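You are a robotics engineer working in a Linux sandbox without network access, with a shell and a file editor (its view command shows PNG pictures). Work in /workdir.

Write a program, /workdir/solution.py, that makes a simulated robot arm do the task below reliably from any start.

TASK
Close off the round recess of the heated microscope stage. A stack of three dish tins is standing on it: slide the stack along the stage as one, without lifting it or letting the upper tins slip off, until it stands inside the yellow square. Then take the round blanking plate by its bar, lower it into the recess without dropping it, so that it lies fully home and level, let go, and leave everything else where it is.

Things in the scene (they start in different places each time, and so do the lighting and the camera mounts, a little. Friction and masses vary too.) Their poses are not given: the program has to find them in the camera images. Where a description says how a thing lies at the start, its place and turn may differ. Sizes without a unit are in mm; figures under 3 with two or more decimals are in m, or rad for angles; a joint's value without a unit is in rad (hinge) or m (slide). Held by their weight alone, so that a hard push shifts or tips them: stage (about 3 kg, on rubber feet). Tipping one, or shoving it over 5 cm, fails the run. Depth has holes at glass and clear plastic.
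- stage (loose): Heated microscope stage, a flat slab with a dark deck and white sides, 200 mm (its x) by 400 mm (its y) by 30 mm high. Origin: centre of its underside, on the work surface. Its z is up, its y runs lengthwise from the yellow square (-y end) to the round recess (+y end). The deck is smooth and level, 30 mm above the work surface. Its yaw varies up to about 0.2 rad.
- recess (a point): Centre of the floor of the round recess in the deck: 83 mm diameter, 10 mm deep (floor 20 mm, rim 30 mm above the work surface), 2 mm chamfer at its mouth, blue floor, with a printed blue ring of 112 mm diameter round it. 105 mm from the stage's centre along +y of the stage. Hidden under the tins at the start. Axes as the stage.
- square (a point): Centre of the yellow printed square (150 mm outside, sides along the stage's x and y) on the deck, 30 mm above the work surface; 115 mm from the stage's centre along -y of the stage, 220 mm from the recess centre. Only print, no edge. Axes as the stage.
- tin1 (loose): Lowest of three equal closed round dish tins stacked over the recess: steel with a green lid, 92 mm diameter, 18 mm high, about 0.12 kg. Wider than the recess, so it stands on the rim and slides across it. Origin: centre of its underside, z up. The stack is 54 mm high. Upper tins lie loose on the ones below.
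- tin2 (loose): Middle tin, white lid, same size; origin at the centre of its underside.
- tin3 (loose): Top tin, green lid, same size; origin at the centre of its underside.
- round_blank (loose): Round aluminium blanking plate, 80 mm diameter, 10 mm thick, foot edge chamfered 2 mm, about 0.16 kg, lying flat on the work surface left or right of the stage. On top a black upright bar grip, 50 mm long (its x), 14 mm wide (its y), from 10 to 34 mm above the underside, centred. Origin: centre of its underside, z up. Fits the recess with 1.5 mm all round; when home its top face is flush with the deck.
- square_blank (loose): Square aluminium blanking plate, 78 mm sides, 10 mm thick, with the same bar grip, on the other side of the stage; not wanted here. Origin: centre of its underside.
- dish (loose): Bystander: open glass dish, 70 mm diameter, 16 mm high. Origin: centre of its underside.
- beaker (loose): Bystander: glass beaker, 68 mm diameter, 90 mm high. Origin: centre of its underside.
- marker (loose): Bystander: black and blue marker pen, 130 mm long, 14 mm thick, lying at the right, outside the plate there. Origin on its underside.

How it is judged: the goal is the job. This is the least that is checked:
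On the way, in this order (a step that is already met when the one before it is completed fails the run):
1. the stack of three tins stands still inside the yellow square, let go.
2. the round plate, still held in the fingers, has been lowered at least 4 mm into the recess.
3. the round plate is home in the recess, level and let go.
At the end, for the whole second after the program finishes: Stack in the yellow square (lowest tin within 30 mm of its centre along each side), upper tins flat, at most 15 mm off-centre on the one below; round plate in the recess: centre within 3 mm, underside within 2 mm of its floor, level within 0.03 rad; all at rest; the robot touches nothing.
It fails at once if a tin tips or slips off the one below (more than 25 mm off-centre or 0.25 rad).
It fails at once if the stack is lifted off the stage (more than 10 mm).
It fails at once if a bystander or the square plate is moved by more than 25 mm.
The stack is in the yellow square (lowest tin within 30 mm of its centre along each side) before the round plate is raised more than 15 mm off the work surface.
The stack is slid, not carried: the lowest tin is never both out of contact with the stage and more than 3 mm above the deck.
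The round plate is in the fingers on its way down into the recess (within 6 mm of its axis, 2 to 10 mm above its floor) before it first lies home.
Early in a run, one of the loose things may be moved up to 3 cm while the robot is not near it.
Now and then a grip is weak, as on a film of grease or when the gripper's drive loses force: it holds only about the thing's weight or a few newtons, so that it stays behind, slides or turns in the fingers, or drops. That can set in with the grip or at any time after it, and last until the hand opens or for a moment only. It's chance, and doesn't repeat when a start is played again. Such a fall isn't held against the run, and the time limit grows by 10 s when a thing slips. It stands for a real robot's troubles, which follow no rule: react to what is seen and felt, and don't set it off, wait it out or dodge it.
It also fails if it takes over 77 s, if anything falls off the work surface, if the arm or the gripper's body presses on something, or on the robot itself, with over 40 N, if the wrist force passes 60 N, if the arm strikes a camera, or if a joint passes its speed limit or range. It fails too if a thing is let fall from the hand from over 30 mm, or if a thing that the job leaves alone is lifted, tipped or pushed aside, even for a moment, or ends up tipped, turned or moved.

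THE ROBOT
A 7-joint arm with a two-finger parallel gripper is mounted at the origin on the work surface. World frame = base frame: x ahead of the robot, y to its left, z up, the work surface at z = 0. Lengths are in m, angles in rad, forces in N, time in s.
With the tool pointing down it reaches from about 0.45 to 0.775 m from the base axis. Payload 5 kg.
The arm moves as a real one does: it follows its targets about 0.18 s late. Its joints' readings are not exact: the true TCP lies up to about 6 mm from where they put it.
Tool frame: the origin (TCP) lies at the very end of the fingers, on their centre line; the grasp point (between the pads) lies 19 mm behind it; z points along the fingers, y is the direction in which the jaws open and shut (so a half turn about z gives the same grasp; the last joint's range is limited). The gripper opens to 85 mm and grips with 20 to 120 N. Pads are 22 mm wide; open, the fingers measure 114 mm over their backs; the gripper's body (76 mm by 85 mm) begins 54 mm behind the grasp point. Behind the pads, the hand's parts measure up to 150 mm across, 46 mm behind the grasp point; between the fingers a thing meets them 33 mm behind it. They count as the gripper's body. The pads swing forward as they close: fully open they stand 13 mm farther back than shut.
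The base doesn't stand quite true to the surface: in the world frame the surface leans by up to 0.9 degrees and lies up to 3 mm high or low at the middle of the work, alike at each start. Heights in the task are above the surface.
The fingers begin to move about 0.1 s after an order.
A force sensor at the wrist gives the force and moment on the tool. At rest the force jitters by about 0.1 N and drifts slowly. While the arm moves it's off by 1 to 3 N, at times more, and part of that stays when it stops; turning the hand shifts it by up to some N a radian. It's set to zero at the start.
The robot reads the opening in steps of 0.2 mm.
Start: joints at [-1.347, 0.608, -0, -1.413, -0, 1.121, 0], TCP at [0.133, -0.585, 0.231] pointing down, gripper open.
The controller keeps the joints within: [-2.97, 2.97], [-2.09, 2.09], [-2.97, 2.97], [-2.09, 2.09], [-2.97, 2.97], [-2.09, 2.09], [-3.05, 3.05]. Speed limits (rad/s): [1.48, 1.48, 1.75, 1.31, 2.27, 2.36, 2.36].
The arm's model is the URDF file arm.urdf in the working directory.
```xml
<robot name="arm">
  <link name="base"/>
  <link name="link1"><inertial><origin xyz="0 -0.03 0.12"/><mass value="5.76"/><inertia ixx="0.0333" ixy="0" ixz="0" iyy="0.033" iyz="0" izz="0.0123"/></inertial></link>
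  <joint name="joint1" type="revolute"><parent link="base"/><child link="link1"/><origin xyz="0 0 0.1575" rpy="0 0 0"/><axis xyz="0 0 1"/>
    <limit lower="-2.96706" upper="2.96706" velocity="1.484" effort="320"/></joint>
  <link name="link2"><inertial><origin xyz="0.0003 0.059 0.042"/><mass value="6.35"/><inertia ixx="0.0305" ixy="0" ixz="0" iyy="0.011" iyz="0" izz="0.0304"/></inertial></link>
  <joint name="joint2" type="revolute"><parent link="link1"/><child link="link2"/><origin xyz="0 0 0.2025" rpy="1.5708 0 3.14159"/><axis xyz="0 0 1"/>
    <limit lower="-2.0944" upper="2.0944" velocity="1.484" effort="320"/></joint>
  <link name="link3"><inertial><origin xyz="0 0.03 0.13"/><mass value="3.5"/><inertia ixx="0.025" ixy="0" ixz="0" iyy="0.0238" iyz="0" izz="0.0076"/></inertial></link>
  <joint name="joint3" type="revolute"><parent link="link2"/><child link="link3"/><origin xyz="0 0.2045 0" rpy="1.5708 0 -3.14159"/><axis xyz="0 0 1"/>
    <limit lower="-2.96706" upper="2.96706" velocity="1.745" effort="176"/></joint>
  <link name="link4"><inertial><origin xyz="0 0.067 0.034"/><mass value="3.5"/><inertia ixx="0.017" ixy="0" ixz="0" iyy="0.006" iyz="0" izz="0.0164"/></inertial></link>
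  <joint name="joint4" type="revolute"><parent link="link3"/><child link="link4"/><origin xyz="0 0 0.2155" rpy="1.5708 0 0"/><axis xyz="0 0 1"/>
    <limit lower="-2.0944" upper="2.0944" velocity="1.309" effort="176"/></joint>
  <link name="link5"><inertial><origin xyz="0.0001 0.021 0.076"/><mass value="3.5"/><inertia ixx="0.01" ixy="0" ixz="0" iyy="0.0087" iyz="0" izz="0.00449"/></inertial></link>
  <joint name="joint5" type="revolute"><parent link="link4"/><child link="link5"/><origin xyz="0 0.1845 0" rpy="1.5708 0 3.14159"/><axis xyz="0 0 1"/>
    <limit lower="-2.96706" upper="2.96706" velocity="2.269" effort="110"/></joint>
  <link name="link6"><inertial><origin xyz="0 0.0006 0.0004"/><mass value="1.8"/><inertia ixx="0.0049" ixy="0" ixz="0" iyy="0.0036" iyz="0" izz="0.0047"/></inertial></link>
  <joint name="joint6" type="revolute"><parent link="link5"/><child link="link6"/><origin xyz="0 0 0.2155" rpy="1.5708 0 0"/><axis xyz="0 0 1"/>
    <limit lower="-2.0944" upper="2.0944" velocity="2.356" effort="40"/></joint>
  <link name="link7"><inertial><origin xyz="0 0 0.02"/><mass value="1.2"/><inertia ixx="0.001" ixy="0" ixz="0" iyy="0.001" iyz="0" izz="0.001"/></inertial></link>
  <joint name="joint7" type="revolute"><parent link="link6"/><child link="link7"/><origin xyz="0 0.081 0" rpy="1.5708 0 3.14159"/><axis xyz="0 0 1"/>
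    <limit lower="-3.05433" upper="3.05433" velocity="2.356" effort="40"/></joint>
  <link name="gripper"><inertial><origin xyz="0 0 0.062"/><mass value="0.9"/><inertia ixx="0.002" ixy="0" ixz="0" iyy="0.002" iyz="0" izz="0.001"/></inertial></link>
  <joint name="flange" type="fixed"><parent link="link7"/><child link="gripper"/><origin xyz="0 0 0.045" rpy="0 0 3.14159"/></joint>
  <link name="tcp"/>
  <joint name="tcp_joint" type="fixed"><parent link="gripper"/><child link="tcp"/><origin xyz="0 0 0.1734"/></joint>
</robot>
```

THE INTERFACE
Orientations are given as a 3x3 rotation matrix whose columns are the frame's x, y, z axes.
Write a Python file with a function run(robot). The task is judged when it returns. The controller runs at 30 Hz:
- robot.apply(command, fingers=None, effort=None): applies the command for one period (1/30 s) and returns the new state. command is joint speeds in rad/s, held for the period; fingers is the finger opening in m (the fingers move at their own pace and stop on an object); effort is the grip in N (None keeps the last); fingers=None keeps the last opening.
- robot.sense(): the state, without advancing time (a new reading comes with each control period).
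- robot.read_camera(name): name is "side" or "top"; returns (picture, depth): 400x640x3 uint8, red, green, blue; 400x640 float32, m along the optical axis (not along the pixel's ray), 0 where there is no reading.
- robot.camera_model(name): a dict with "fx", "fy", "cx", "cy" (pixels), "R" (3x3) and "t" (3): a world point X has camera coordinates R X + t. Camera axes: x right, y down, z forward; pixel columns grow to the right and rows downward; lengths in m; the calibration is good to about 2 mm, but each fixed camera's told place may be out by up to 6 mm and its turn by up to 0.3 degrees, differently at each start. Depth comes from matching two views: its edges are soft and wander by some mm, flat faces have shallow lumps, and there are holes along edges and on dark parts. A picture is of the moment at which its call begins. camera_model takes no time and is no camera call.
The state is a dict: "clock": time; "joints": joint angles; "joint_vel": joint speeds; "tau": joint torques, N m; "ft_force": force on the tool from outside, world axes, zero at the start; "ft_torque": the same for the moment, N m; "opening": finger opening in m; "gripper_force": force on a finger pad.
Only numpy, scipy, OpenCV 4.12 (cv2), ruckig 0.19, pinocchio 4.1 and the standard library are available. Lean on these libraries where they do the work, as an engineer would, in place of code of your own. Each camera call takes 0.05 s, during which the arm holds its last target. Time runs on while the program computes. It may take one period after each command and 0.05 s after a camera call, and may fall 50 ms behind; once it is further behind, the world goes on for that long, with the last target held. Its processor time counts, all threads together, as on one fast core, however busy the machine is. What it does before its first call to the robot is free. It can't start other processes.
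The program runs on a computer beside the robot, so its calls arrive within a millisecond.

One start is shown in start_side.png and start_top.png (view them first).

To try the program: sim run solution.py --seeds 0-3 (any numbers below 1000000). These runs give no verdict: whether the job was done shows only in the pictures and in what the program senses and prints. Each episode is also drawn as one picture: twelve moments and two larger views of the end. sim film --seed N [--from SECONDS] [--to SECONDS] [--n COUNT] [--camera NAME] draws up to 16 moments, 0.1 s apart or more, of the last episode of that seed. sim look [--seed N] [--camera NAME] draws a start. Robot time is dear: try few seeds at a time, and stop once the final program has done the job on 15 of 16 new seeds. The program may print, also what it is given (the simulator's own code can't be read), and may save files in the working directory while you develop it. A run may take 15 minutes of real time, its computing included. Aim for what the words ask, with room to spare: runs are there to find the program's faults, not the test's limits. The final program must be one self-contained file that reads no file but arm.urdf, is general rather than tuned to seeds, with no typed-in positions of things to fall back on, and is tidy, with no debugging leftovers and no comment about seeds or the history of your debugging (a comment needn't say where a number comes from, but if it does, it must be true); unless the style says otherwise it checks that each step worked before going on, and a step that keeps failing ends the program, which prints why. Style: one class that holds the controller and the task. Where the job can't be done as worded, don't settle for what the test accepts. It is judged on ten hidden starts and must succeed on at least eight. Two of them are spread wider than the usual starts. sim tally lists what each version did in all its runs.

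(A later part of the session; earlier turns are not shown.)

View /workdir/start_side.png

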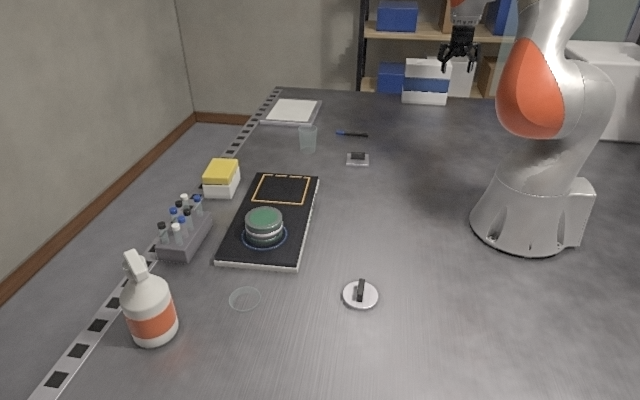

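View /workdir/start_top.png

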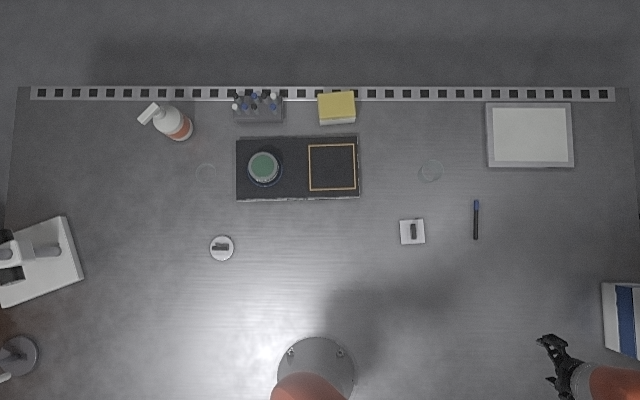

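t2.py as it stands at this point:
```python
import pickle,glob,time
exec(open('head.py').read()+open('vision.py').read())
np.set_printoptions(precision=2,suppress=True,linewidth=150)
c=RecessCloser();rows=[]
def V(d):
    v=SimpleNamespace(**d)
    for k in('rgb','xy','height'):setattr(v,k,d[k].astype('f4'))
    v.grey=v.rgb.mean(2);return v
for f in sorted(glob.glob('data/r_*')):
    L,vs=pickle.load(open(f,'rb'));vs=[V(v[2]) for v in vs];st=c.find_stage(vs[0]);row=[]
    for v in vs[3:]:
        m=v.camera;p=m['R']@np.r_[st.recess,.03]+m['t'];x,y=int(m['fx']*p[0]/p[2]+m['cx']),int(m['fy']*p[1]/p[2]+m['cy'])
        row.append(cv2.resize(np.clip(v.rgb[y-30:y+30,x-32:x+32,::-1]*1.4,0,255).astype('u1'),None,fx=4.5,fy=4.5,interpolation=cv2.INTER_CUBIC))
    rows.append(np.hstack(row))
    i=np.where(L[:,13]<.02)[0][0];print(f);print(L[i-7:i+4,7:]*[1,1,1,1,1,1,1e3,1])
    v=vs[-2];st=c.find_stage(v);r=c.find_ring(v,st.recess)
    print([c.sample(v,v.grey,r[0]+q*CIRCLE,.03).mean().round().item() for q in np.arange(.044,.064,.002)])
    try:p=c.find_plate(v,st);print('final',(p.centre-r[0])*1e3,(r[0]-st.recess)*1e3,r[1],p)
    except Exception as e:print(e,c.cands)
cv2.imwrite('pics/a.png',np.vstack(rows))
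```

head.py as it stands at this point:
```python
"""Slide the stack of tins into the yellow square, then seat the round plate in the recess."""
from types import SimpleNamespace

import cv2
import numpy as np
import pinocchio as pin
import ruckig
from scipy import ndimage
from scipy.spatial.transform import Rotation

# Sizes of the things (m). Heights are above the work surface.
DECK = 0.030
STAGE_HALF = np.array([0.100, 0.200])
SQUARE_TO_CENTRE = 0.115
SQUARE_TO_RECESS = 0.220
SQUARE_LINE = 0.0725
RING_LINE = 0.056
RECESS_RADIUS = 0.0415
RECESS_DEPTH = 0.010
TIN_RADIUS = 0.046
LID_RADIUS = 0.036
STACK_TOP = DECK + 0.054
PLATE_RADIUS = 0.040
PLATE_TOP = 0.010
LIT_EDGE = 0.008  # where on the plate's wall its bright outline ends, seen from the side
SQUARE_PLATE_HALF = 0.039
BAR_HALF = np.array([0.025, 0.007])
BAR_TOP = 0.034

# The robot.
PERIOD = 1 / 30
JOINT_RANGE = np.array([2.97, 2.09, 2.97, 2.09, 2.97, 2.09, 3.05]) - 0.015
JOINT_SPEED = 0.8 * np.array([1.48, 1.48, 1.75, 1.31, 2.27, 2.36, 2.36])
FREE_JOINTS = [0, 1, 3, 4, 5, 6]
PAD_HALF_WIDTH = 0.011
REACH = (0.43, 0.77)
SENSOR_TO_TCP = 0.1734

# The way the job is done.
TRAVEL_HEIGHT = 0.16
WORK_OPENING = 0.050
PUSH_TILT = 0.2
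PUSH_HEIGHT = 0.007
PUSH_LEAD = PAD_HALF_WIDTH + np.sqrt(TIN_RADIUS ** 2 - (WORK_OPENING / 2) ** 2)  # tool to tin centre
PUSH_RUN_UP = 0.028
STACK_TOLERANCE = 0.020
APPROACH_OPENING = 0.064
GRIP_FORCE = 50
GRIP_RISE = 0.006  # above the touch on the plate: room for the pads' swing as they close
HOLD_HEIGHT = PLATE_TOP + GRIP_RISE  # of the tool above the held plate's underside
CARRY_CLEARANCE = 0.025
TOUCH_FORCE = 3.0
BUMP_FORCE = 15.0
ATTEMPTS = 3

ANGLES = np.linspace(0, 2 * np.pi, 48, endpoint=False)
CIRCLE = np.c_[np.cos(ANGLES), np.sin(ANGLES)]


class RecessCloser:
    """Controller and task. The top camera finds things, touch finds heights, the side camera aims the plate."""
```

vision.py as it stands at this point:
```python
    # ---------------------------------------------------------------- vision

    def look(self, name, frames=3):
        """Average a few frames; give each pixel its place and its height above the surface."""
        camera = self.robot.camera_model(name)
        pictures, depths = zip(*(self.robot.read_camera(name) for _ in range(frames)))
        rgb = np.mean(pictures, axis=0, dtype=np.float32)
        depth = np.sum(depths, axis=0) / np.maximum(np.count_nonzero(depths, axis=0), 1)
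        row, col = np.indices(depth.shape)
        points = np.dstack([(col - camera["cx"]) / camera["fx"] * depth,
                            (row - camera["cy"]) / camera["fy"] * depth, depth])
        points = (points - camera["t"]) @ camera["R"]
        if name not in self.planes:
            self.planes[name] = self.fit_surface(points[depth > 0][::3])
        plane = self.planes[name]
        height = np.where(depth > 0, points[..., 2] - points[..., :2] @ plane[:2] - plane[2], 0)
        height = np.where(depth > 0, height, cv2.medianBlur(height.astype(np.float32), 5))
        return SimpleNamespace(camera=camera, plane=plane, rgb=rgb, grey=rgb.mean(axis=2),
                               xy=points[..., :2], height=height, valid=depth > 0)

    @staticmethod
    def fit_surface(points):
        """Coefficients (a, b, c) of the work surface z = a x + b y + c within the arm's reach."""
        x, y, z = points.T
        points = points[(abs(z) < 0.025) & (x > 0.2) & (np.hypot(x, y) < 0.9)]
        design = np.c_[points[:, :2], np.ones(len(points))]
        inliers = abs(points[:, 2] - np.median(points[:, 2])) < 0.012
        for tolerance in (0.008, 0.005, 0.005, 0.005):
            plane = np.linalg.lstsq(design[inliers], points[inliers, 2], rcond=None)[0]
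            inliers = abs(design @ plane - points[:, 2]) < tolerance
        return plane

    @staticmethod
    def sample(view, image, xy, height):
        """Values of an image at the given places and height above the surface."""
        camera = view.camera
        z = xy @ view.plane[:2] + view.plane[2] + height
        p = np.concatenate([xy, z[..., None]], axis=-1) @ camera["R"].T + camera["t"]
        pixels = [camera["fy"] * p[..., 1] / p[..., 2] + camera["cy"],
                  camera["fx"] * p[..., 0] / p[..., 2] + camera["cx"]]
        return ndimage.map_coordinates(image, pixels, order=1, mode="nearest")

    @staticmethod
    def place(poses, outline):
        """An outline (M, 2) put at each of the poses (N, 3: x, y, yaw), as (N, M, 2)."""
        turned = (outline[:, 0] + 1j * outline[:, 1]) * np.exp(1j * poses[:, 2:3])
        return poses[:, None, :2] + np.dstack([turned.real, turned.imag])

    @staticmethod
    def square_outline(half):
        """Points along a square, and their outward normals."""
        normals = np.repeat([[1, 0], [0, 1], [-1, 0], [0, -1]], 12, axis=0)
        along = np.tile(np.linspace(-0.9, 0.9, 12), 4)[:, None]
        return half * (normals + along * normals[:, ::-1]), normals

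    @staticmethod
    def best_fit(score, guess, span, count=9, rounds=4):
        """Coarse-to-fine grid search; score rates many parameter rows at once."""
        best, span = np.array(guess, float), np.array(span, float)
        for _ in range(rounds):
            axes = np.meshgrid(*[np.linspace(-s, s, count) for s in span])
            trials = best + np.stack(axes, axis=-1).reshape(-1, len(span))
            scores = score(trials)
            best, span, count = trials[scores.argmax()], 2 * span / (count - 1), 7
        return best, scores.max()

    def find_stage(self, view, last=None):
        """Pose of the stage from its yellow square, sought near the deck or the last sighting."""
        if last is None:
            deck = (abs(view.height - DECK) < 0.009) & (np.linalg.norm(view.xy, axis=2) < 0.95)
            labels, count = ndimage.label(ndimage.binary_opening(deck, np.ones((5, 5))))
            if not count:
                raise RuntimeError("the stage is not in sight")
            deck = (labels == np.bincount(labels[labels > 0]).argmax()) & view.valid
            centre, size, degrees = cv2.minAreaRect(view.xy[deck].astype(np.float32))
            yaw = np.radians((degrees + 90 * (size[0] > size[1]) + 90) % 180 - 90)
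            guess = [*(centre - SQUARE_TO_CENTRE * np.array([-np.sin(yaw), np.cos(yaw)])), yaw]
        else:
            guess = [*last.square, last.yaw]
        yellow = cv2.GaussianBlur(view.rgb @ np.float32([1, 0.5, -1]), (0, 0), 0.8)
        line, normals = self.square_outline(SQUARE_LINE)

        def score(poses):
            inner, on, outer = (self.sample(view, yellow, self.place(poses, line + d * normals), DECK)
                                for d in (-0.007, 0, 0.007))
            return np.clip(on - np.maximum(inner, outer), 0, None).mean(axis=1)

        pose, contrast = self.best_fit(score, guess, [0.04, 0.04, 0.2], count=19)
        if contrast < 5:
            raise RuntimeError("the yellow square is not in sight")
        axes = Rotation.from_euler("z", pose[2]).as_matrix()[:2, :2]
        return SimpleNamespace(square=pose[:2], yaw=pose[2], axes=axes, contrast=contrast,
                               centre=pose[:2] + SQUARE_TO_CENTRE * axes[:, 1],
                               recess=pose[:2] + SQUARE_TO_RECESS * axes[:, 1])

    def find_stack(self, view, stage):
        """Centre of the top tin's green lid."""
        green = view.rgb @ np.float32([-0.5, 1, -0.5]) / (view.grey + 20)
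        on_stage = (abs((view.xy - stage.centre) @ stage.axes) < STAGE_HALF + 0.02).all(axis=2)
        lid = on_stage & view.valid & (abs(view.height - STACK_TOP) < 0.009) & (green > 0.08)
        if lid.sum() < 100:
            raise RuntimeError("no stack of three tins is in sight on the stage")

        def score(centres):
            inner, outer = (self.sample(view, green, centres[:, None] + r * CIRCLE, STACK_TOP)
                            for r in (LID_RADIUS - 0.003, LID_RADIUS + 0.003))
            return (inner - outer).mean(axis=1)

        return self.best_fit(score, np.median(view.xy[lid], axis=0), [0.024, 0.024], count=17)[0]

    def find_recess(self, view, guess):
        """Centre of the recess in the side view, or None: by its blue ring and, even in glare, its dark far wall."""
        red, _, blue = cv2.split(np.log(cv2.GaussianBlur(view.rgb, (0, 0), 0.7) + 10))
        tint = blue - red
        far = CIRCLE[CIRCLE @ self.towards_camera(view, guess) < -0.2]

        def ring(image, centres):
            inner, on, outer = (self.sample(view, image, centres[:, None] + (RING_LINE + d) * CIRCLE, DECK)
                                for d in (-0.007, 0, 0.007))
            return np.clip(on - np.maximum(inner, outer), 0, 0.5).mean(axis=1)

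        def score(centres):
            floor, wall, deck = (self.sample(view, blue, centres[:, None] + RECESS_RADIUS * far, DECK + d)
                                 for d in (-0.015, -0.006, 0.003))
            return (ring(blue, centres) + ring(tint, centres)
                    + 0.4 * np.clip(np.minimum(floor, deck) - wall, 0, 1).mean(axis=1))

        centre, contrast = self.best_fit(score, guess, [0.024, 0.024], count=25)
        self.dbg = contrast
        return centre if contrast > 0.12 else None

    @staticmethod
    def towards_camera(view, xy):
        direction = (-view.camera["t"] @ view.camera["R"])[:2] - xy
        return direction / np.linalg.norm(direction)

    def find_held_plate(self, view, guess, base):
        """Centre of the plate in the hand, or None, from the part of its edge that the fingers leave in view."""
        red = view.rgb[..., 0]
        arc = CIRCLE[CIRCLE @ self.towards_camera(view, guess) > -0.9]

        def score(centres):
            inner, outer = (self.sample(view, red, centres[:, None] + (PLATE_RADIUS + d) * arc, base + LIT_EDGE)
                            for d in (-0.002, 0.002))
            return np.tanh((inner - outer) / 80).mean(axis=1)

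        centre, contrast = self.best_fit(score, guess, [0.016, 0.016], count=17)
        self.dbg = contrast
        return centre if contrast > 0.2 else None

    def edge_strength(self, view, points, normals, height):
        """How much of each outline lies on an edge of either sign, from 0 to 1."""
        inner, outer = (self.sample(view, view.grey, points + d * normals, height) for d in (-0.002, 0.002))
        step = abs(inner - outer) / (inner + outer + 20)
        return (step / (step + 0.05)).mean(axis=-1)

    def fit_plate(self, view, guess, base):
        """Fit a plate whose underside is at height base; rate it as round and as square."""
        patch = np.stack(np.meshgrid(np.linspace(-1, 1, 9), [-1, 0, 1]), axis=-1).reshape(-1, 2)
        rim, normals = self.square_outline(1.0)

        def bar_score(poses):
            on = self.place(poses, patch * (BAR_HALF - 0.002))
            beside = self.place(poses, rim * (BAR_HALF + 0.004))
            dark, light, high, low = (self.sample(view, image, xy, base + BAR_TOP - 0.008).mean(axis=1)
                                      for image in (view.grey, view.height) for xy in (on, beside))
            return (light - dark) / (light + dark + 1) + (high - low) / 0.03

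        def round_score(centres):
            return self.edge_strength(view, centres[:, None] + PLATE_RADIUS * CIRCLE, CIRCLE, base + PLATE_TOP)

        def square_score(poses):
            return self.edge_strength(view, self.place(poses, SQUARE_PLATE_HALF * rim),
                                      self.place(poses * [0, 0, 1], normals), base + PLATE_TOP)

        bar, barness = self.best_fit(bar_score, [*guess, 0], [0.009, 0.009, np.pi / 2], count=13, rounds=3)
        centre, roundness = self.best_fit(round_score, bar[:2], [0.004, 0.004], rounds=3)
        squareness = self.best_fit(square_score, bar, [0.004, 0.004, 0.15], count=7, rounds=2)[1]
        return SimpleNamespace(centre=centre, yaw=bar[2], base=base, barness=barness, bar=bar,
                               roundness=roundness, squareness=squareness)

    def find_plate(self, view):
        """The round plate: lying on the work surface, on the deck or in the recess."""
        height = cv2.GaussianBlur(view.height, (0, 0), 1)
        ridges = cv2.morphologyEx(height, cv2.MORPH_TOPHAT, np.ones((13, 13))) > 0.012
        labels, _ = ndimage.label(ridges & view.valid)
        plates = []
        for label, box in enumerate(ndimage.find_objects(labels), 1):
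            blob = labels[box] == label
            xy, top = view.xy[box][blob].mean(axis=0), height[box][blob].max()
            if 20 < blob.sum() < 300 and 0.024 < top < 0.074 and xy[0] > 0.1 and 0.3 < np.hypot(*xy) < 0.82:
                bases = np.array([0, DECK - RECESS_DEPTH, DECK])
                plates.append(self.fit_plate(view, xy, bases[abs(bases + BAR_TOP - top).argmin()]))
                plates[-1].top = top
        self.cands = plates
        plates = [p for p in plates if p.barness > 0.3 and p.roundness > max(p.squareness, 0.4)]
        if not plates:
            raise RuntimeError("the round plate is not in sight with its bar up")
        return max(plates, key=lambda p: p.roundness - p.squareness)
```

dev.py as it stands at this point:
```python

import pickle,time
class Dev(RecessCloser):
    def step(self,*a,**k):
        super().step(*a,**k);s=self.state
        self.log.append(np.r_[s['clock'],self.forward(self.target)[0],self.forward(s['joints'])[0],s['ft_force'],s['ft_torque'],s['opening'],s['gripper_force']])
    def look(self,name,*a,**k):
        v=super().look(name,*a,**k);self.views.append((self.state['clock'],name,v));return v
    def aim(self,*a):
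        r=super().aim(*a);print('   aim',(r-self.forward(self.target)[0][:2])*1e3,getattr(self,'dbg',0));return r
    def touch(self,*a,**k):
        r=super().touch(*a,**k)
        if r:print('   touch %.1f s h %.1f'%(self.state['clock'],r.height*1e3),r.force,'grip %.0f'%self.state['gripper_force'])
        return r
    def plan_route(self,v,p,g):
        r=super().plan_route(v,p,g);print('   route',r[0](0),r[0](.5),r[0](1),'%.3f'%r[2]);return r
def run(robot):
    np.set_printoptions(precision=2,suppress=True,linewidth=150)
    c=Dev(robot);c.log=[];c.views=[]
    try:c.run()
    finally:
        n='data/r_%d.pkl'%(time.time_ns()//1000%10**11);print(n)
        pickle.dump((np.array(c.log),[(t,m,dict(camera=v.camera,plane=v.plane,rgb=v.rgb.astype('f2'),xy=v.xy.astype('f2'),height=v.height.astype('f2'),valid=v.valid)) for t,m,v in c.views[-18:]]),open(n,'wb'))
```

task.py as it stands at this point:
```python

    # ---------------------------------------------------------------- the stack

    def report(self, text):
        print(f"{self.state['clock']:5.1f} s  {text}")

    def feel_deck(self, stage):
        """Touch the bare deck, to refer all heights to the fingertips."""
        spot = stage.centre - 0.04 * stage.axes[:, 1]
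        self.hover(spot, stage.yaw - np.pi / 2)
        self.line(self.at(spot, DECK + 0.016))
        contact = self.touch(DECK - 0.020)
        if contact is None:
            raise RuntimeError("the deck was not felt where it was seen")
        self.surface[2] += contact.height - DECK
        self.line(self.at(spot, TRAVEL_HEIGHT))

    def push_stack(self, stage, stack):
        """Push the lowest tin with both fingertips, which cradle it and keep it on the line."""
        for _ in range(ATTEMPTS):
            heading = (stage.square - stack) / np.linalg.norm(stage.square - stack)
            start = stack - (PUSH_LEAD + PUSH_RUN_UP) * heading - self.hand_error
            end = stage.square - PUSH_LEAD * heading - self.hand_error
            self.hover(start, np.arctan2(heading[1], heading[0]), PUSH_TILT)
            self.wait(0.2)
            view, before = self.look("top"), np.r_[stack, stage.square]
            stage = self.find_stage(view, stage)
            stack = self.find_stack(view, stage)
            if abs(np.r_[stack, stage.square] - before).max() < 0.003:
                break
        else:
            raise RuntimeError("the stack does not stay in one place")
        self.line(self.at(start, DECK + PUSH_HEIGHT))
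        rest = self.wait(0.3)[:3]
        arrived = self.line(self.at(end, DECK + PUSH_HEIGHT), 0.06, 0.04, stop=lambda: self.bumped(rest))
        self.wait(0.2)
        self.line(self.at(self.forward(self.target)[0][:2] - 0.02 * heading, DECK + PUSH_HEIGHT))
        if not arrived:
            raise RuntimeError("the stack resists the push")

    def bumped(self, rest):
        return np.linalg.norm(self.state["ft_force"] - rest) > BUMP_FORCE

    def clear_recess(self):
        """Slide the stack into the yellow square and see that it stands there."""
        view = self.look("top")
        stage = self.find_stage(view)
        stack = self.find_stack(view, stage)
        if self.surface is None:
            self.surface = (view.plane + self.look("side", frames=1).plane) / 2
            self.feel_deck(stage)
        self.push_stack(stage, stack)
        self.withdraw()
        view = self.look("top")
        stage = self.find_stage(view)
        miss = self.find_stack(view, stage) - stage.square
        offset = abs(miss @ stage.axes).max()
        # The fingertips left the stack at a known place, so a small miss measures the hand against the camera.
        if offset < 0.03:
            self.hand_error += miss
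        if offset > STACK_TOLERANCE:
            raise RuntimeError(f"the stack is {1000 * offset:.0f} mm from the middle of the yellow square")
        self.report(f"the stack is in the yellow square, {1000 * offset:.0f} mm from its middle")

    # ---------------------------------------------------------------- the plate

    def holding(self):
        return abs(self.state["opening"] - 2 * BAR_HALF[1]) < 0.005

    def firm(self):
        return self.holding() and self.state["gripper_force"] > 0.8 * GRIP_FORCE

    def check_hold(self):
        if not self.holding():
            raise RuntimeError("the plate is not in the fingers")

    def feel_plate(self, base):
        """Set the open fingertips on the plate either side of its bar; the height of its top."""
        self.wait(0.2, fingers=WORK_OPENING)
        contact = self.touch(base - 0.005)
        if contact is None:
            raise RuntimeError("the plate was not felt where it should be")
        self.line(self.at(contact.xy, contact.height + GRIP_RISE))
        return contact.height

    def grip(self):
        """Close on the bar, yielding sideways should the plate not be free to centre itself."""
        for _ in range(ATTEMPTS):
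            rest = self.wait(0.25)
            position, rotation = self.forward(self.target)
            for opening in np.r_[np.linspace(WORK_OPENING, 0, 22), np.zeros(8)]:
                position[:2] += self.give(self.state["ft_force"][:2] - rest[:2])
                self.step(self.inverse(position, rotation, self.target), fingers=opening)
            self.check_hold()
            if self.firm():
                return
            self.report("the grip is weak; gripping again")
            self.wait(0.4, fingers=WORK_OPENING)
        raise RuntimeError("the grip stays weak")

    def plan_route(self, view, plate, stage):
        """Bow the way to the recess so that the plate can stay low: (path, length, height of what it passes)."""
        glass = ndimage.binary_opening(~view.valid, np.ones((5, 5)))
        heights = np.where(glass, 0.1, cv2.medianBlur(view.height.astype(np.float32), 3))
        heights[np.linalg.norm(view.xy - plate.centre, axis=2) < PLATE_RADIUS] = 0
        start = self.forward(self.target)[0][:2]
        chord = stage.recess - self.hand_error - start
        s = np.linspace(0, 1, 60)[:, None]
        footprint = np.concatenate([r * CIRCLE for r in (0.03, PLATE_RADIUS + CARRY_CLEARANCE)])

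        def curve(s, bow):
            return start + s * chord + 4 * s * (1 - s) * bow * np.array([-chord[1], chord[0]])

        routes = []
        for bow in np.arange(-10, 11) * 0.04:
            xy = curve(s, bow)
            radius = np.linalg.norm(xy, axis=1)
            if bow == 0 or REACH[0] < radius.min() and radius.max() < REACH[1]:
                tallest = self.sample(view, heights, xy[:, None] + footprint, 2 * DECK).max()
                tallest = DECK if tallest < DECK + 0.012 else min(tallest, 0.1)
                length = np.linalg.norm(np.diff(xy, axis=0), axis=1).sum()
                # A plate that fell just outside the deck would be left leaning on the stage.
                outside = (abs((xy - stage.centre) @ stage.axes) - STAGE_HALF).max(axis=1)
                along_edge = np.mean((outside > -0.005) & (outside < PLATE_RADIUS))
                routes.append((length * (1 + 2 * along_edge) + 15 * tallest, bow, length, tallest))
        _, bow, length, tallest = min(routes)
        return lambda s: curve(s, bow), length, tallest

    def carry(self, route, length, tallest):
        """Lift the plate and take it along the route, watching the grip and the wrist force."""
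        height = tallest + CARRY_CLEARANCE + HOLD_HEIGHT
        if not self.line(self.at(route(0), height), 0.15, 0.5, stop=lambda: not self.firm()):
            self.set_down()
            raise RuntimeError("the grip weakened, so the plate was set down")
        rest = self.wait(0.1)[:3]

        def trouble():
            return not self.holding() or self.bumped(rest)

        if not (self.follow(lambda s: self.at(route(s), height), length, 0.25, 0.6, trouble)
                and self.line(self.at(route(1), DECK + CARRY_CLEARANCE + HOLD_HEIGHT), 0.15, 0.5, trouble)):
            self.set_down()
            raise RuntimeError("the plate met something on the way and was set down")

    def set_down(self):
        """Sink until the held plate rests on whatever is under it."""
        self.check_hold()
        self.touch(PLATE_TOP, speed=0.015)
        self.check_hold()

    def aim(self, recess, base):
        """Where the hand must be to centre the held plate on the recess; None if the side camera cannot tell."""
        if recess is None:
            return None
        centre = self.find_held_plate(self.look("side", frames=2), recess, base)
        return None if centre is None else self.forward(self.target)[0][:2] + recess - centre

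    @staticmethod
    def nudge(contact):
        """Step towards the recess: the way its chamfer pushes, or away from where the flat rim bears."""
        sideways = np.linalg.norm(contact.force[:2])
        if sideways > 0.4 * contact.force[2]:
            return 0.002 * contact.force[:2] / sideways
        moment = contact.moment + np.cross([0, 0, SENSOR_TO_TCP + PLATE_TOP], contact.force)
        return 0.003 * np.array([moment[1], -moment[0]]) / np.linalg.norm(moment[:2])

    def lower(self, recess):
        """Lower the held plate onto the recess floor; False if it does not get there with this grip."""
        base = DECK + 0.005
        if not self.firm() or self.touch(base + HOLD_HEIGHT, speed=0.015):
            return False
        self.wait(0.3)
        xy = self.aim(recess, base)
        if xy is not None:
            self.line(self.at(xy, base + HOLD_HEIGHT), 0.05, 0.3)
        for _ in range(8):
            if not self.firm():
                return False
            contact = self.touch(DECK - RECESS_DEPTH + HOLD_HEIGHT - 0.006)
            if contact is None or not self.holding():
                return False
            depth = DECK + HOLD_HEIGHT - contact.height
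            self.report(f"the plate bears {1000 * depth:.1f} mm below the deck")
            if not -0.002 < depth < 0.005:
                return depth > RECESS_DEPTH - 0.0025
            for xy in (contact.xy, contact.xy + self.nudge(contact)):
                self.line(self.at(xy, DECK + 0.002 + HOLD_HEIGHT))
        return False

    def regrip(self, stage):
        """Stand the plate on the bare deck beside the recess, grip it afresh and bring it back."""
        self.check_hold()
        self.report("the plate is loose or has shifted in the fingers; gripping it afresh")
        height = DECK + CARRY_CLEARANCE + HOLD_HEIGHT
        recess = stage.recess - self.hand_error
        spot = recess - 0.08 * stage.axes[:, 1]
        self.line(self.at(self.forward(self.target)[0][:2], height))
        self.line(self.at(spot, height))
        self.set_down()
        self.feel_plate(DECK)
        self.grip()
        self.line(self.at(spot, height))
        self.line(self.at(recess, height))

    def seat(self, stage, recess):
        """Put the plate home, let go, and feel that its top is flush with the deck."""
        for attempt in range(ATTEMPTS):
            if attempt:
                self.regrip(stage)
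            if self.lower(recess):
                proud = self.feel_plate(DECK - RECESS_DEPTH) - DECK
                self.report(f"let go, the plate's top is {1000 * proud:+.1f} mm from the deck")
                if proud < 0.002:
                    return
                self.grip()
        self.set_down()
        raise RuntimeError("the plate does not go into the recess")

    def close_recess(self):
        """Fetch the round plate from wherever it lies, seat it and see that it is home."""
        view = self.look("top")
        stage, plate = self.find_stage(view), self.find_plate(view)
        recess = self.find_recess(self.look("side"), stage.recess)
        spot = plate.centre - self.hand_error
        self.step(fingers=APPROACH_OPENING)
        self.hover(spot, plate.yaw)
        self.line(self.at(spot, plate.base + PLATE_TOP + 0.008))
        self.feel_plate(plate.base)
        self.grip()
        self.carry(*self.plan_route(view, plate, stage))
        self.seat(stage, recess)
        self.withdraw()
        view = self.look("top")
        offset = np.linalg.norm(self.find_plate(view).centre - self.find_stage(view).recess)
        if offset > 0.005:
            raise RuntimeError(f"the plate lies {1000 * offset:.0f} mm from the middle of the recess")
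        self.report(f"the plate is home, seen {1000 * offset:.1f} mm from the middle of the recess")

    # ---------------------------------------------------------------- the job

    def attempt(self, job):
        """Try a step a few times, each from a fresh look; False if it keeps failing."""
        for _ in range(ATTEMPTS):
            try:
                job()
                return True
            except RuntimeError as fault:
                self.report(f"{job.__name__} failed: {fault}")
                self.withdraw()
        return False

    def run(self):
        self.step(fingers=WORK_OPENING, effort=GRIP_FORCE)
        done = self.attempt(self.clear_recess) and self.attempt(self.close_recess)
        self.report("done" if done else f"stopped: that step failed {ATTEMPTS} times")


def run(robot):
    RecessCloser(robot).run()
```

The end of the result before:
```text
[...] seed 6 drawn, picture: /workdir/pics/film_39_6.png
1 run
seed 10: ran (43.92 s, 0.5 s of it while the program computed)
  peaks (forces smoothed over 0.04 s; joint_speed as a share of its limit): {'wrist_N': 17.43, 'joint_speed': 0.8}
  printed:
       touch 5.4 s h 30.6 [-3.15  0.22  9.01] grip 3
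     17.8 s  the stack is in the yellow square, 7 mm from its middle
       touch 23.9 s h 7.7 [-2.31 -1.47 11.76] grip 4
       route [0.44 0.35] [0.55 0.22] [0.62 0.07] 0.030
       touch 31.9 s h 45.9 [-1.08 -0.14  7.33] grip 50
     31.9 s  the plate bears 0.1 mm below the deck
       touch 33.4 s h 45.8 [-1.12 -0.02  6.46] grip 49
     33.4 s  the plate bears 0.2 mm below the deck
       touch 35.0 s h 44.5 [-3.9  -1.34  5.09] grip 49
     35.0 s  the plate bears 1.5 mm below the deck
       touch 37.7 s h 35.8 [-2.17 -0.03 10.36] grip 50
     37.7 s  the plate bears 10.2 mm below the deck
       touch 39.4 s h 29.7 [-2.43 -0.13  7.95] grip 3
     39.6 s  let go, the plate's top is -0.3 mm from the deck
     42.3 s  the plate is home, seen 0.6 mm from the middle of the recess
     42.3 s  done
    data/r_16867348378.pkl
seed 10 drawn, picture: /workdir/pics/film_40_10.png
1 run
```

```bash
cd /workdir; (cat d.py inj.py; echo 'COND=lambda s,o,d:o<.04;N=12;OPEN=.025')>i_edge.py
(cat d.py inj.py; echo 'COND=lambda s,o,d:d<.07;N=12;OPEN=.025')>i_rim.py
(cat d.py; echo '
_g=Dev.grip
def g(self):
    if not hasattr(self,"once"):
        self.once=1;p,r=self.forward(self.target);q=self.inverse(p+[0,0,.005],r,self.target)
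        self.swing(self.inverse(p+[0,0,.005],r@Rotation.from_euler("y",.15).as_matrix(),self.target));_g(self)
        self.line(p+[0,0,.02]);self.swing(self.inverse(p+[0,0,.02],r,self.target))
    else:_g(self)
Dev.grip=g')>i_slip.py
sim run i_edge.py --seeds 5; sim run i_rim.py --seeds 6; sim run i_slip.py --seeds 3
```

```text
seed 5: ran (52.14 s, 0.69 s of it while the program computed)
  peaks (forces smoothed over 0.04 s; joint_speed as a share of its limit): {'wrist_N': 17.27, 'joint_speed': 0.8}
  printed:
       touch 5.2 s h 32.2 [-3.24  0.25  9.66] grip 3
     17.7 s  the stack is in the yellow square, 5 mm from its middle
       touch 23.9 s h 8.7 [-1.74 -2.59 11.21] grip 4
       route [0.34 0.45] [0.5  0.31] [0.61 0.13] 0.030
    INJECT 27.8833
     28.2 s  close_recess failed: the plate is not in the fingers
       touch 37.0 s h 9.3 [-1.93 -1.05  9.51] grip 3
       route [0.58 0.29] [0.58 0.21] [0.61 0.13] 0.030
       aim [ 1.11 -1.33] 0.53621477
       touch 45.8 s h 35.8 [-3.07 -0.19 11.77] grip 50
     45.8 s  the plate bears 10.2 mm below the deck
       touch 47.5 s h 29.7 [-2.55 -0.29  9.03] grip 3
     47.8 s  let go, the plate's top is -0.3 mm from the deck
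     50.5 s  the plate is home, seen 1.4 mm from the middle of the recess
     50.5 s  done
    data/r_17597099804.pkl
seed 5 drawn, picture: /workdir/pics/film_41_5.png
1 run
seed 6: ran (52.48 s, 0.67 s of it while the program computed)
  peaks (forces smoothed over 0.04 s; joint_speed as a share of its limit): {'wrist_N': 16.63, 'joint_speed': 0.8}
  printed:
       touch 5.8 s h 28.8 [-4.35 -0.56 11.28] grip 4
     18.3 s  the stack is in the yellow square, 9 mm from its middle
       touch 24.1 s h 10.3 [-1.72 -2.29 11.05] grip 4
       route [0.42 0.39] [0.54 0.29] [0.66 0.19] 0.030
    INJECT 27.9917
     28.4 s  close_recess failed: the plate is not in the fingers
       touch 36.6 s h 40.4 [-2.35 -1.1   9.05] grip 3
     38.2 s  the grip is weak; gripping again
       route [0.64 0.21] [0.65 0.2 ] [0.66 0.19] 0.030
       aim [-0.59 -0.67] 0.49472028
       touch 46.1 s h 36.6 [-1.52 -0.68  7.04] grip 49
     46.1 s  the plate bears 9.4 mm below the deck
       touch 47.7 s h 30.5 [-1.94 -0.87  7.2 ] grip 2
     48.0 s  let go, the plate's top is +0.5 mm from the deck
     50.8 s  the plate is home, seen 0.8 mm from the middle of the recess
     50.8 s  done
    data/r_17662523235.pkl
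seed 6 drawn, picture: /workdir/pics/film_42_6.png
1 run
seed 3: ran (57.42 s, 0.53 s of it while the program computed)
  peaks (forces smoothed over 0.04 s; joint_speed as a share of its limit): {'wrist_N': 45.11, 'joint_speed': 0.8}
  printed:
       touch 5.6 s h 27.7 [-3.38  1.01  9.84] grip 3
     19.2 s  the stack is in the yellow square, 5 mm from its middle
       touch 24.9 s h 11.1 [-2.04 -1.36  9.82] grip 3
     27.1 s  the grip is weak; gripping again
       route [0.47 0.33] [0.57 0.17] [ 0.63 -0.01] 0.030
       aim [  3.56 -12.59] 0.41688594
       touch 36.5 s h 51.2 [-1.96  0.66  3.53] grip 53
     36.5 s  the plate bears -5.2 mm below the deck
     36.5 s  the plate is loose or has shifted in the fingers; gripping it afresh
       touch 39.3 s h 56.0 [-1.69  0.2  10.58] grip 50
       touch 42.2 s h 40.1 [-2.04  0.19  7.5 ] grip 3
       aim [-0.44  0.89] 0.4633498
       touch 48.6 s h 46.2 [-0.64 -0.01  5.63] grip 49
     48.6 s  the plate bears -0.2 mm below the deck
       touch 51.2 s h 36.4 [-2.43 -1.38 12.72] grip 50
     51.2 s  the plate bears 9.6 mm below the deck
       touch 52.9 s h 30.3 [-2.15 -0.06  8.22] grip 3
     53.2 s  let go, the plate's top is +0.3 mm from the deck
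     55.8 s  the plate is home, seen 2.3 mm from the middle of the recess
     55.8 s  done
    data/r_17730649678.pkl
seed 3 drawn, picture: /workdir/pics/film_43_3.png
1 run
```

```bash
cd /workdir; python3 -c "
import pickle,numpy as np
L,W=pickle.load(open('data/r_17730649678.pkl','rb'));f=np.linalg.norm(L[:,7:10],axis=1);print(L[f>25,0].round(1))"
(cat d.py inj.py; echo 'COND=lambda s,o,d:o<.025;N=12;OPEN=.025')>i_edge.py;  sim run i_edge.py --seeds 5,8
```

```text
[35.5 35.5 35.6 35.6 35.6 35.6 35.7 35.7 35.8 35.8 35.8 35.8 35.9 35.9
 36.  36.  36.  36.  36.1 36.1 36.2 36.2 36.2 36.2 36.3 36.3 36.4 36.4
 36.4 36.4 36.5 36.5 36.6 36.6 36.6 36.6 36.7]
seed 5: stopped at 77.00 s: out of time (77.0 s, 0.44 s of it while the program computed)
  peaks (forces smoothed over 0.04 s; joint_speed as a share of its limit): {'wrist_N': 49.38, 'joint_speed': 0.8}
  printed:
       touch 5.2 s h 32.2 [-3.24  0.25  9.66] grip 3
     17.7 s  the stack is in the yellow square, 5 mm from its middle
       touch 23.8 s h 8.7 [-1.78 -2.52 11.27] grip 4
       route [0.34 0.45] [0.5  0.31] [0.61 0.13] 0.030
    INJECT 27.925
     28.3 s  close_recess failed: the plate is not in the fingers
    data/r_17819222881.pkl
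seed 8: ran (52.47 s, 0.75 s of it while the program computed)
  peaks (forces smoothed over 0.04 s; joint_speed as a share of its limit): {'wrist_N': 21.91, 'joint_speed': 0.8}
  printed:
       touch 6.1 s h 25.9 [-4.8   0.08 16.32] grip 6
     19.8 s  the stack is in the yellow square, 6 mm from its middle
       touch 24.7 s h 9.1 [-2.31  1.39 11.86] grip 4
       route [ 0.5  -0.37] [ 0.71 -0.12] [0.52 0.13] 0.030
    INJECT 29.6917
     30.1 s  close_recess failed: the plate is not in the fingers
       touch 37.9 s h 40.9 [-1.86 -0.07  6.99] grip 2
       route [0.61 0.05] [0.56 0.09] [0.52 0.13] 0.030
       aim [ 0.15 -0.15] 0.5589453
       touch 46.0 s h 36.9 [-1.87 -0.81  9.18] grip 49
     46.0 s  the plate bears 9.1 mm below the deck
       touch 47.7 s h 30.5 [-3.37 -0.67 12.43] grip 4
     48.0 s  let go, the plate's top is +0.5 mm from the deck
     50.8 s  the plate is home, seen 1.1 mm from the middle of the recess
     50.8 s  done
    data/r_17796089335.pkl
seed 5 drawn, picture: /workdir/pics/film_45_5.png
seed 8 drawn, picture: /workdir/pics/film_45_8.png
2 run
```

```bash
cd /workdir; cat > t7.py <<'E'
exec(open('t2.py').read().split("for f in")[0])
np.set_printoptions(threshold=99999)
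def show(L,a,b,s):
    L=L.copy();L[:,1:7]*=1e3;L[:,13]*=1e3;print(L[(L[:,0]>a)&(L[:,0]<b)][::s][:,[0,4,5,6,7,8,9,10,11,13,14]])
L,W=pickle.load(open('data/r_17730649678.pkl','rb'));show(L,34,37,4)
L,W=pickle.load(open('data/r_17819222881.pkl','rb'));show(L,34.5,38,5);show(L,38,77,120)
vs=[V(v[2]) for v in W];p=c.find_plate(vs[-2]);print(p);row=[]
for v in vs[-2:]:
    m=v.camera;q=m['R']@np.r_[p.centre,.03]+m['t'];x,y=int(m['fx']*q[0]/q[2]+m['cx']),int(m['fy']*q[1]/q[2]+m['cy']);s=np.s_[y-30:y+30,x-32:x+32]
    row+=[np.clip(v.rgb[s][...,::-1]*1.4,0,255).astype('u1'),cv2.applyColorMap(np.clip(v.height[s]/.07*255,0,255).astype('u1'),cv2.COLORMAP_TURBO)]
cv2.imwrite('pics/a.png',cv2.resize(np.hstack(row),None,fx=6,fy=6,interpolation=cv2.INTER_CUBIC))
E
python3 t7.py
```

View /workdir/pics/a.png

```text
[[ 34.02 630.08 -10.44  58.25  -1.34  -0.77  -1.66   0.     0.03  12.85  48.73]
 [ 34.15 630.07 -10.46  56.24  -1.35  -0.65  -2.16   0.01   0.01  12.85  48.73]
 [ 34.28 630.07 -10.45  54.25  -1.29  -0.46  -2.     0.02   0.03  12.85  48.73]
 [ 34.42 630.07 -10.47  52.25  -1.55  -0.31  -2.25   0.01   0.02  12.85  48.73]
 [ 34.55 630.06 -10.45  50.26  -1.1   -0.51  -2.14   0.02   0.02  12.85  48.73]
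 [ 34.68 629.97 -10.42  49.1   -2.5    0.2   -1.79   0.12   0.24  12.85  48.77]
 [ 34.92 629.94 -10.39  48.67  -2.48   0.27  -1.39   0.15   0.31  12.85  48.79]
 [ 35.05 629.95 -10.49  48.64  -3.15   1.21  -1.47   0.3    0.38  12.85  48.81]
 [ 35.18 630.05 -11.66  48.62 -10.29  10.41   2.74   2.38   1.94  12.85  49.51]
 [ 35.32 631.09 -15.18  48.86 -12.34  12.51   9.45   2.8    2.4   12.85  50.45]
 [ 35.45 632.39 -19.18  49.23 -11.55  15.07  11.44   3.25   2.05  12.85  50.79]
 [ 35.58 632.75 -21.07  49.62 -19.59  16.14  25.55   3.3    3.45  12.85  52.57]
 [ 35.72 632.79 -21.3   49.66 -20.53  17.65  26.82   3.71   3.69  12.85  52.73]
 [ 35.85 632.81 -21.35  49.66 -21.27  18.18  27.62   3.81   3.79  12.85  52.81]
 [ 35.98 632.8  -21.32  49.39 -23.21  18.93  32.71   3.85   4.08  12.85  53.72]
 [ 36.12 632.81 -21.36  49.67 -20.95  18.22  26.61   3.78   3.75  12.85  52.71]
 [ 36.25 632.84 -21.41  49.69 -21.25  18.24  27.85   3.78   3.78  12.85  52.94]
 [ 36.38 632.79 -21.33  49.29 -24.14  19.13  34.91   3.83   4.23  12.85  54.08]
 [ 36.52 632.81 -21.38  49.62 -21.6   18.09  27.97   3.76   3.86  12.85  52.9 ]
 [ 36.65 632.82 -21.43  49.87 -18.99  16.96  22.68   3.61   3.38  12.85  52.17]
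 [ 36.78 633.38 -22.62  52.86  -1.66  -0.85  -2.95  -0.03   0.01  12.85  49.07]
 [ 36.92 633.64 -23.05  61.05  -1.85  -0.78  -1.54   0.01   0.02  12.85  49.08]]
[[ 34.51 573.61 211.95 105.6   -1.02  -1.59   1.3   -0.11   0.07  64.02   0.  ]
 [ 34.67 573.41 211.94  67.94  -0.62  -1.99  -2.37  -0.12   0.09  64.02   0.  ]
 [ 34.84 573.05 211.82  44.99  -0.93  -2.71  -1.85  -0.12   0.08  64.02   0.  ]
 [ 35.01 573.01 211.79  38.5   -0.99  -2.11  -0.53  -0.08   0.08  51.17   0.14]
 [ 35.17 573.3  212.03  38.14  -9.42  -3.69  33.88  -0.4    1.79  50.22  16.98]
 [ 35.34 573.37 212.06  38.09 -10.28  -4.2   37.08  -0.46   1.94  50.22  18.58]
 [ 35.51 573.41 212.06  38.02 -11.25  -4.67  42.02  -0.62   2.2   50.22  21.15]
 [ 35.67 573.35 212.1   38.36  -4.7   -1.93  17.92   0.02   0.79  50.22   8.93]
 [ 35.84 573.44 212.13  38.21  -8.36  -2.85  29.81  -0.14   1.56  50.22  14.9 ]
 [ 36.01 573.75 212.18  38.1   -9.86  -3.92  36.26  -0.43   1.92  50.22  18.2 ]
 [ 36.17 573.75 212.15  38.38  -4.77  -1.96  17.56   0.02   0.83  50.22   8.79]
 [ 36.34 573.87 212.16  38.15 -10.55  -3.71  35.69  -0.4    2.03  50.22  17.87]
 [ 36.51 574.18 212.21  38.21  -8.41  -3.42  30.07  -0.33   1.58  50.22  15.04]
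 [ 36.67 574.13 212.2   38.37  -5.11  -2.32  18.69  -0.04   0.86  50.22   9.39]
 [ 36.84 574.28 212.24  38.08 -12.93  -4.34  42.06  -0.51   2.5   50.22  21.08]
 [ 37.01 574.52 212.27  38.29  -7.21  -2.6   25.08  -0.15   1.33  50.22  12.54]
 [ 37.17 574.51 212.26  38.36  -5.74  -2.23  20.86   0.     1.02  50.22  10.5 ]
 [ 37.34 574.72 212.32  38.02 -12.7   -4.3   46.26  -0.55   2.45  50.22  23.15]
 [ 37.51 574.87 212.32  38.34  -6.17  -2.37  21.36  -0.03   1.1   50.22  10.68]
 [ 37.67 574.91 212.34  38.31  -7.23  -2.55  24.91  -0.07   1.26  50.22  12.49]
 [ 37.84 575.18 212.41  38.04 -11.97  -4.46  44.38  -0.54   2.34  50.22  22.35]]
[[ 38.01 575.21 212.39  38.4   -5.33  -1.87  18.8    0.05   0.92  50.22   9.36]
 [ 42.01 578.37 212.98  38.1  -12.29  -4.5   45.94  -0.56   2.39  50.22  23.01]
 [ 46.01 581.38 213.49  38.52  -5.    -1.85  17.84   0.01   0.84  50.22   8.97]
 [ 50.01 584.76 214.11  38.24 -11.78  -4.31  43.02  -0.56   2.26  50.22  21.56]
 [ 54.01 587.82 214.61  38.65  -4.86  -1.88  16.96   0.06   0.79  50.22   8.39]
 [ 58.01 591.08 215.2   38.5  -10.26  -3.42  33.7   -0.36   1.97  50.22  16.94]
 [ 62.01 594.52 215.83  38.52  -9.72  -3.64  34.61  -0.43   1.85  50.22  17.33]
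 [ 66.01 597.69 216.36  38.85  -5.08  -1.94  17.27  -0.     0.84  50.22   8.64]
 [ 70.01 601.01 216.94  38.83  -6.77  -2.31  22.92  -0.14   1.2   50.22  11.52]
 [ 74.01 604.49 217.56  38.82  -8.41  -2.78  28.61  -0.27   1.5   50.22  14.36]]
namespace(centre=array([0.57, 0.21]), yaw=np.float64(0.14544410433286073), base=np.float64(0.019999999999999997), barness=np.float32(0.78395), bar=array([0.57, 0.21, 0.15]), roundness=np.float32(0.85798764), squareness=np.float32(0.63546306), top=np.float32(0.0579689))
```

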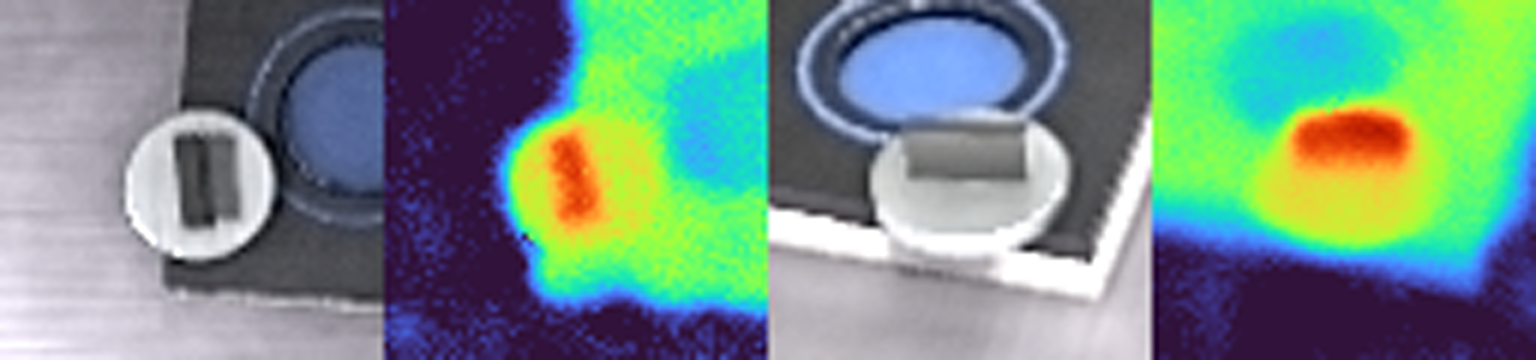

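```bash
cd /workdir; cat > rep.py <<'E'
def rep(f,*prs):
    s=open(f).read()
    for a,b in zip(prs[::2],prs[1::2]):
        if isinstance(a,tuple):s=s[:s.index(a[0])]+b+(s[s.index(a[1]):] if a[1] else '')
        else:assert s.count(a)==1,a;s=s.replace(a,b)
    open(f,'w').write(s)
E
python3 - <<'E'
from rep import rep
rep('head.py','BAR_TOP = 0.034\n','BAR_TOP = 0.034\nBAR_TOP_SEEN = 0.0305  # the soft depth picture rounds the bar off\n')
rep('vision.py','bases + BAR_TOP - top','bases + BAR_TOP_SEEN - top','                plates[-1].top = top\n','','        self.cands = plates\n','',
'''                bases = np.array([0, DECK - RECESS_DEPTH, DECK])
                plates.append(self.fit_plate(view, xy, bases[abs(bases + BAR_TOP_SEEN - top).argmin()]))
''','''                base = top - BAR_TOP_SEEN
                plates.append(self.fit_plate(view, xy, base if base > 0.006 else 0.0))
''',' bar=bar,','','yaw=pose[2], axes=axes, contrast=contrast,','yaw=pose[2], axes=axes,')
s=open('vision.py').read().replace("        self.dbg = contrast\n","");open('vision.py','w').write(s)
rep('motion.py',("    def touch(",None),'''    def guard(self, limit):
        """A stop condition: the wrist force has changed by more than limit from what it is now."""
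        rest = np.array(self.state["ft_force"])
        return lambda: np.linalg.norm(self.state["ft_force"] - rest) > limit

    def descend(self, xy, height):
        """Go down through what should be free space."""
        if not self.line(self.at(xy, height), 0.15, 0.25, self.guard(BUMP_FORCE)):
            raise RuntimeError("the fingers met something on the way down")

    def touch(self, lowest, speed=0.008):
        """Sink, yielding sideways, until something bears the tool; None if nothing does above height lowest."""
        rest = self.wait(0.35)
        rest[2] = min(rest[2], TOUCH_FORCE)  # any more than this is contact, not the sensor's offset
        position, rotation = self.forward(self.target)
        bottom = self.at(position[:2], lowest)[2]
        deadline = self.state["clock"] + (position[2] - bottom) / speed + 3
        while position[2] > bottom and self.state["clock"] < deadline:
            force = self.state["ft_force"] - rest[:3]
            if force[2] > TOUCH_FORCE:
                position[2] = self.forward(self.state["joints"])[0][2]
                self.step(self.inverse(position, rotation, self.target))
                wrench = self.wait(0.17) - rest
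                if wrench[2] > 0.7 * TOUCH_FORCE:
                    return SimpleNamespace(xy=position[:2], height=lowest + position[2] - bottom,
                                           force=wrench[:3], moment=wrench[3:])
            position += np.r_[self.give(force[:2]), -speed * PERIOD]
            self.step(self.inverse(position, rotation, self.target))
        return None

''')
rep('task.py','''        self.line(self.at(spot, DECK + 0.016))''','''        self.descend(spot, DECK + 0.016)''',
'''        self.line(self.at(start, DECK + PUSH_HEIGHT))
        rest = self.wait(0.3)[:3]
''','''        self.descend(start, DECK + PUSH_HEIGHT)
''','stop=lambda: self.bumped(rest))','self.guard(BUMP_FORCE))',
("    def bumped","    def clear_recess"),'',
'''        rest = self.wait(0.1)[:3]
''','''        bumped = self.guard(BUMP_FORCE)
''','or self.bumped(rest)','or bumped()',
'''        if xy is not None:
            self.line(self.at(xy, base + HOLD_HEIGHT), 0.05, 0.3)
''','''        if xy is not None and not self.line(self.at(xy, base + HOLD_HEIGHT), 0.015, 0.1, self.guard(2 * TOUCH_FORCE)):
            return False
''',
'self.line(self.at(spot, plate.base + PLATE_TOP + 0.008))','''# A plate that is off the work surface may be lying askew.
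        self.descend(spot, plate.base + PLATE_TOP + (0.025 if plate.base else 0.008))''',
'self.touch(base - 0.005)','self.touch(base - 0.008)')
rep('head.py','BUMP_FORCE = 15.0','BUMP_FORCE = 12.0')
E
cat head.py motion.py vision.py task.py dev.py > d.py
(cat d.py inj.py; echo 'COND=lambda s,o,d:o<.025;N=12;OPEN=.025')>i_edge.py
(cat d.py; sed -n '/^_g=Dev.grip/,$p' i_slip.py) > i_slip2.py
(cat d.py; echo '
_c=Dev.carry;_p=Dev.plan_route
def pr(self,v,p,st):self.st=st;return _p(self,v,p,st)
def ca(self,route,l,t):
    if not hasattr(self,"once"):
        self.once=1;self.line(self.at(route(0),.071));self.line(self.at(self.st.centre+self.st.axes@[-.112,.1]-self.hand_error,.071));self.wait(.4);self.wait(.4,fingers=.025);self.wait(.4,fingers=0);self.check_hold()
    _c(self,route,l,t)
Dev.carry=ca;Dev.plan_route=pr')>i_lean.py
sim run i_edge.py --seeds 5; sim run i_slip2.py --seeds 3; sim run i_lean.py --seeds 5,10
```

```text
seed 5: ran (68.44 s, 0.72 s of it while the program computed)
  peaks (forces smoothed over 0.04 s; joint_speed as a share of its limit): {'wrist_N': 22.84, 'joint_speed': 0.8}
  printed:
       touch 6.0 s h 32.0 [-4.6   0.05 13.7 ] grip 5
     18.8 s  the stack is in the yellow square, 5 mm from its middle
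       touch 25.7 s h 9.0 [-1.88 -2.48 13.58] grip 5
       route [0.34 0.45] [0.5  0.31] [0.61 0.13] 0.030
    INJECT 29.6583
     30.0 s  close_recess failed: the plate is not in the fingers
       touch 41.1 s h 39.7 [-2.61 -0.99 10.84] grip 4
       route [0.57 0.21] [0.59 0.17] [0.61 0.13] 0.030
       aim [ 0.22 -1.41] 0
       touch 48.7 s h 40.9 [-1.99  0.33 10.12] grip 56
     48.7 s  the plate bears 5.1 mm below the deck
     48.7 s  the plate is loose or has shifted in the fingers; gripping it afresh
       touch 51.9 s h 51.0 [-3.12 -0.1  14.15] grip 56
       touch 54.2 s h 39.9 [-2.63 -0.17  9.85] grip 3
       aim [-0.37 -1.48] 0
       touch 62.1 s h 35.9 [-3.62 -0.6  13.77] grip 50
     62.1 s  the plate bears 10.1 mm below the deck
       touch 63.8 s h 29.9 [-2.87 -0.69 10.09] grip 4
     64.1 s  let go, the plate's top is -0.1 mm from the deck
     66.8 s  the plate is home, seen 1.9 mm from the middle of the recess
     66.8 s  done
    data/r_18499600893.pkl
seed 5 drawn, picture: /workdir/pics/film_46_5.png
1 run
seed 3: ran (55.22 s, 0.57 s of it while the program computed)
  peaks (forces smoothed over 0.04 s; joint_speed as a share of its limit): {'wrist_N': 18.95, 'joint_speed': 0.8}
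  printed:
       touch 6.3 s h 27.6 [-3.01  0.84  8.16] grip 3
     20.3 s  the stack is in the yellow square, 5 mm from its middle
       touch 26.6 s h 11.1 [-2.   -1.58 10.17] grip 3
       route [0.47 0.33] [0.57 0.17] [ 0.63 -0.01] 0.030
       aim [  3.78 -12.52] 0
     35.4 s  the plate is loose or has shifted in the fingers; gripping it afresh
       touch 38.3 s h 56.0 [-1.7   0.13 10.11] grip 50
       touch 41.2 s h 40.1 [-1.86  0.57  7.32] grip 2
       aim [-0.44  0.89] 0
       touch 49.0 s h 36.4 [-4.78  1.47 14.09] grip 50
     49.0 s  the plate bears 9.6 mm below the deck
       touch 50.7 s h 30.3 [-2.5   0.13  7.78] grip 3
     51.0 s  let go, the plate's top is +0.3 mm from the deck
     53.5 s  the plate is home, seen 0.6 mm from the middle of the recess
     53.5 s  done
    data/r_18565676186.pkl
seed 3 drawn, picture: /workdir/pics/film_47_3.png
1 run
seed 5: ran (56.9 s, 0.65 s of it while the program computed)
  peaks (forces smoothed over 0.04 s; joint_speed as a share of its limit): {'wrist_N': 29.14, 'joint_speed': 0.8}
  printed:
       touch 5.9 s h 32.2 [-3.09 -0.05  9.41] grip 3
     18.7 s  the stack is in the yellow square, 5 mm from its middle
       touch 25.6 s h 8.8 [-1.74 -2.37 12.96] grip 5
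       route [0.34 0.45] [0.5  0.31] [0.61 0.13] 0.030
     30.8 s  close_recess failed: the plate is not in the fingers
       touch 40.2 s h 8.5 [-4.69 -1.36 19.85] grip 7
     41.8 s  the grip is weak; gripping again
       route [0.46 0.14] [0.54 0.13] [0.61 0.13] 0.030
       aim [ 0.89 -1.48] 0
       touch 50.6 s h 35.8 [-4.02  0.94 11.63] grip 50
     50.6 s  the plate bears 10.2 mm below the deck
       touch 52.3 s h 29.7 [-2.79 -0.55  9.89] grip 3
     52.6 s  let go, the plate's top is -0.3 mm from the deck
     55.3 s  the plate is home, seen 1.8 mm from the middle of the recess
     55.3 s  done
    data/r_18636655965.pkl
seed 10: ran (54.93 s, 0.68 s of it while the program computed)
  peaks (forces smoothed over 0.04 s; joint_speed as a share of its limit): {'wrist_N': 21.71, 'joint_speed': 0.8}
  printed:
       touch 6.1 s h 30.6 [-3.61  0.61  9.93] grip 4
     18.8 s  the stack is in the yellow square, 7 mm from its middle
       touch 25.6 s h 7.7 [-2.7  -1.78 12.84] grip 5
       route [0.44 0.35] [0.55 0.22] [0.62 0.07] 0.030
     30.6 s  close_recess failed: the plate is not in the fingers
       touch 39.8 s h 8.2 [-4.06 -0.97 15.97] grip 6
       route [0.46 0.09] [0.54 0.08] [0.62 0.07] 0.030
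       aim [-3.78 -0.59] 0
       touch 48.6 s h 35.8 [-2.21 -0.07  9.5 ] grip 50
     48.6 s  the plate bears 10.2 mm below the deck
       touch 50.3 s h 29.6 [-3.04 -0.17 11.46] grip 4
     50.6 s  let go, the plate's top is -0.4 mm from the deck
     53.3 s  the plate is home, seen 1.9 mm from the middle of the recess
     53.3 s  done
    data/r_18634460571.pkl
seed 5 drawn, picture: /workdir/pics/film_49_5.png
seed 10 drawn, picture: /workdir/pics/film_49_10.png
2 run
```

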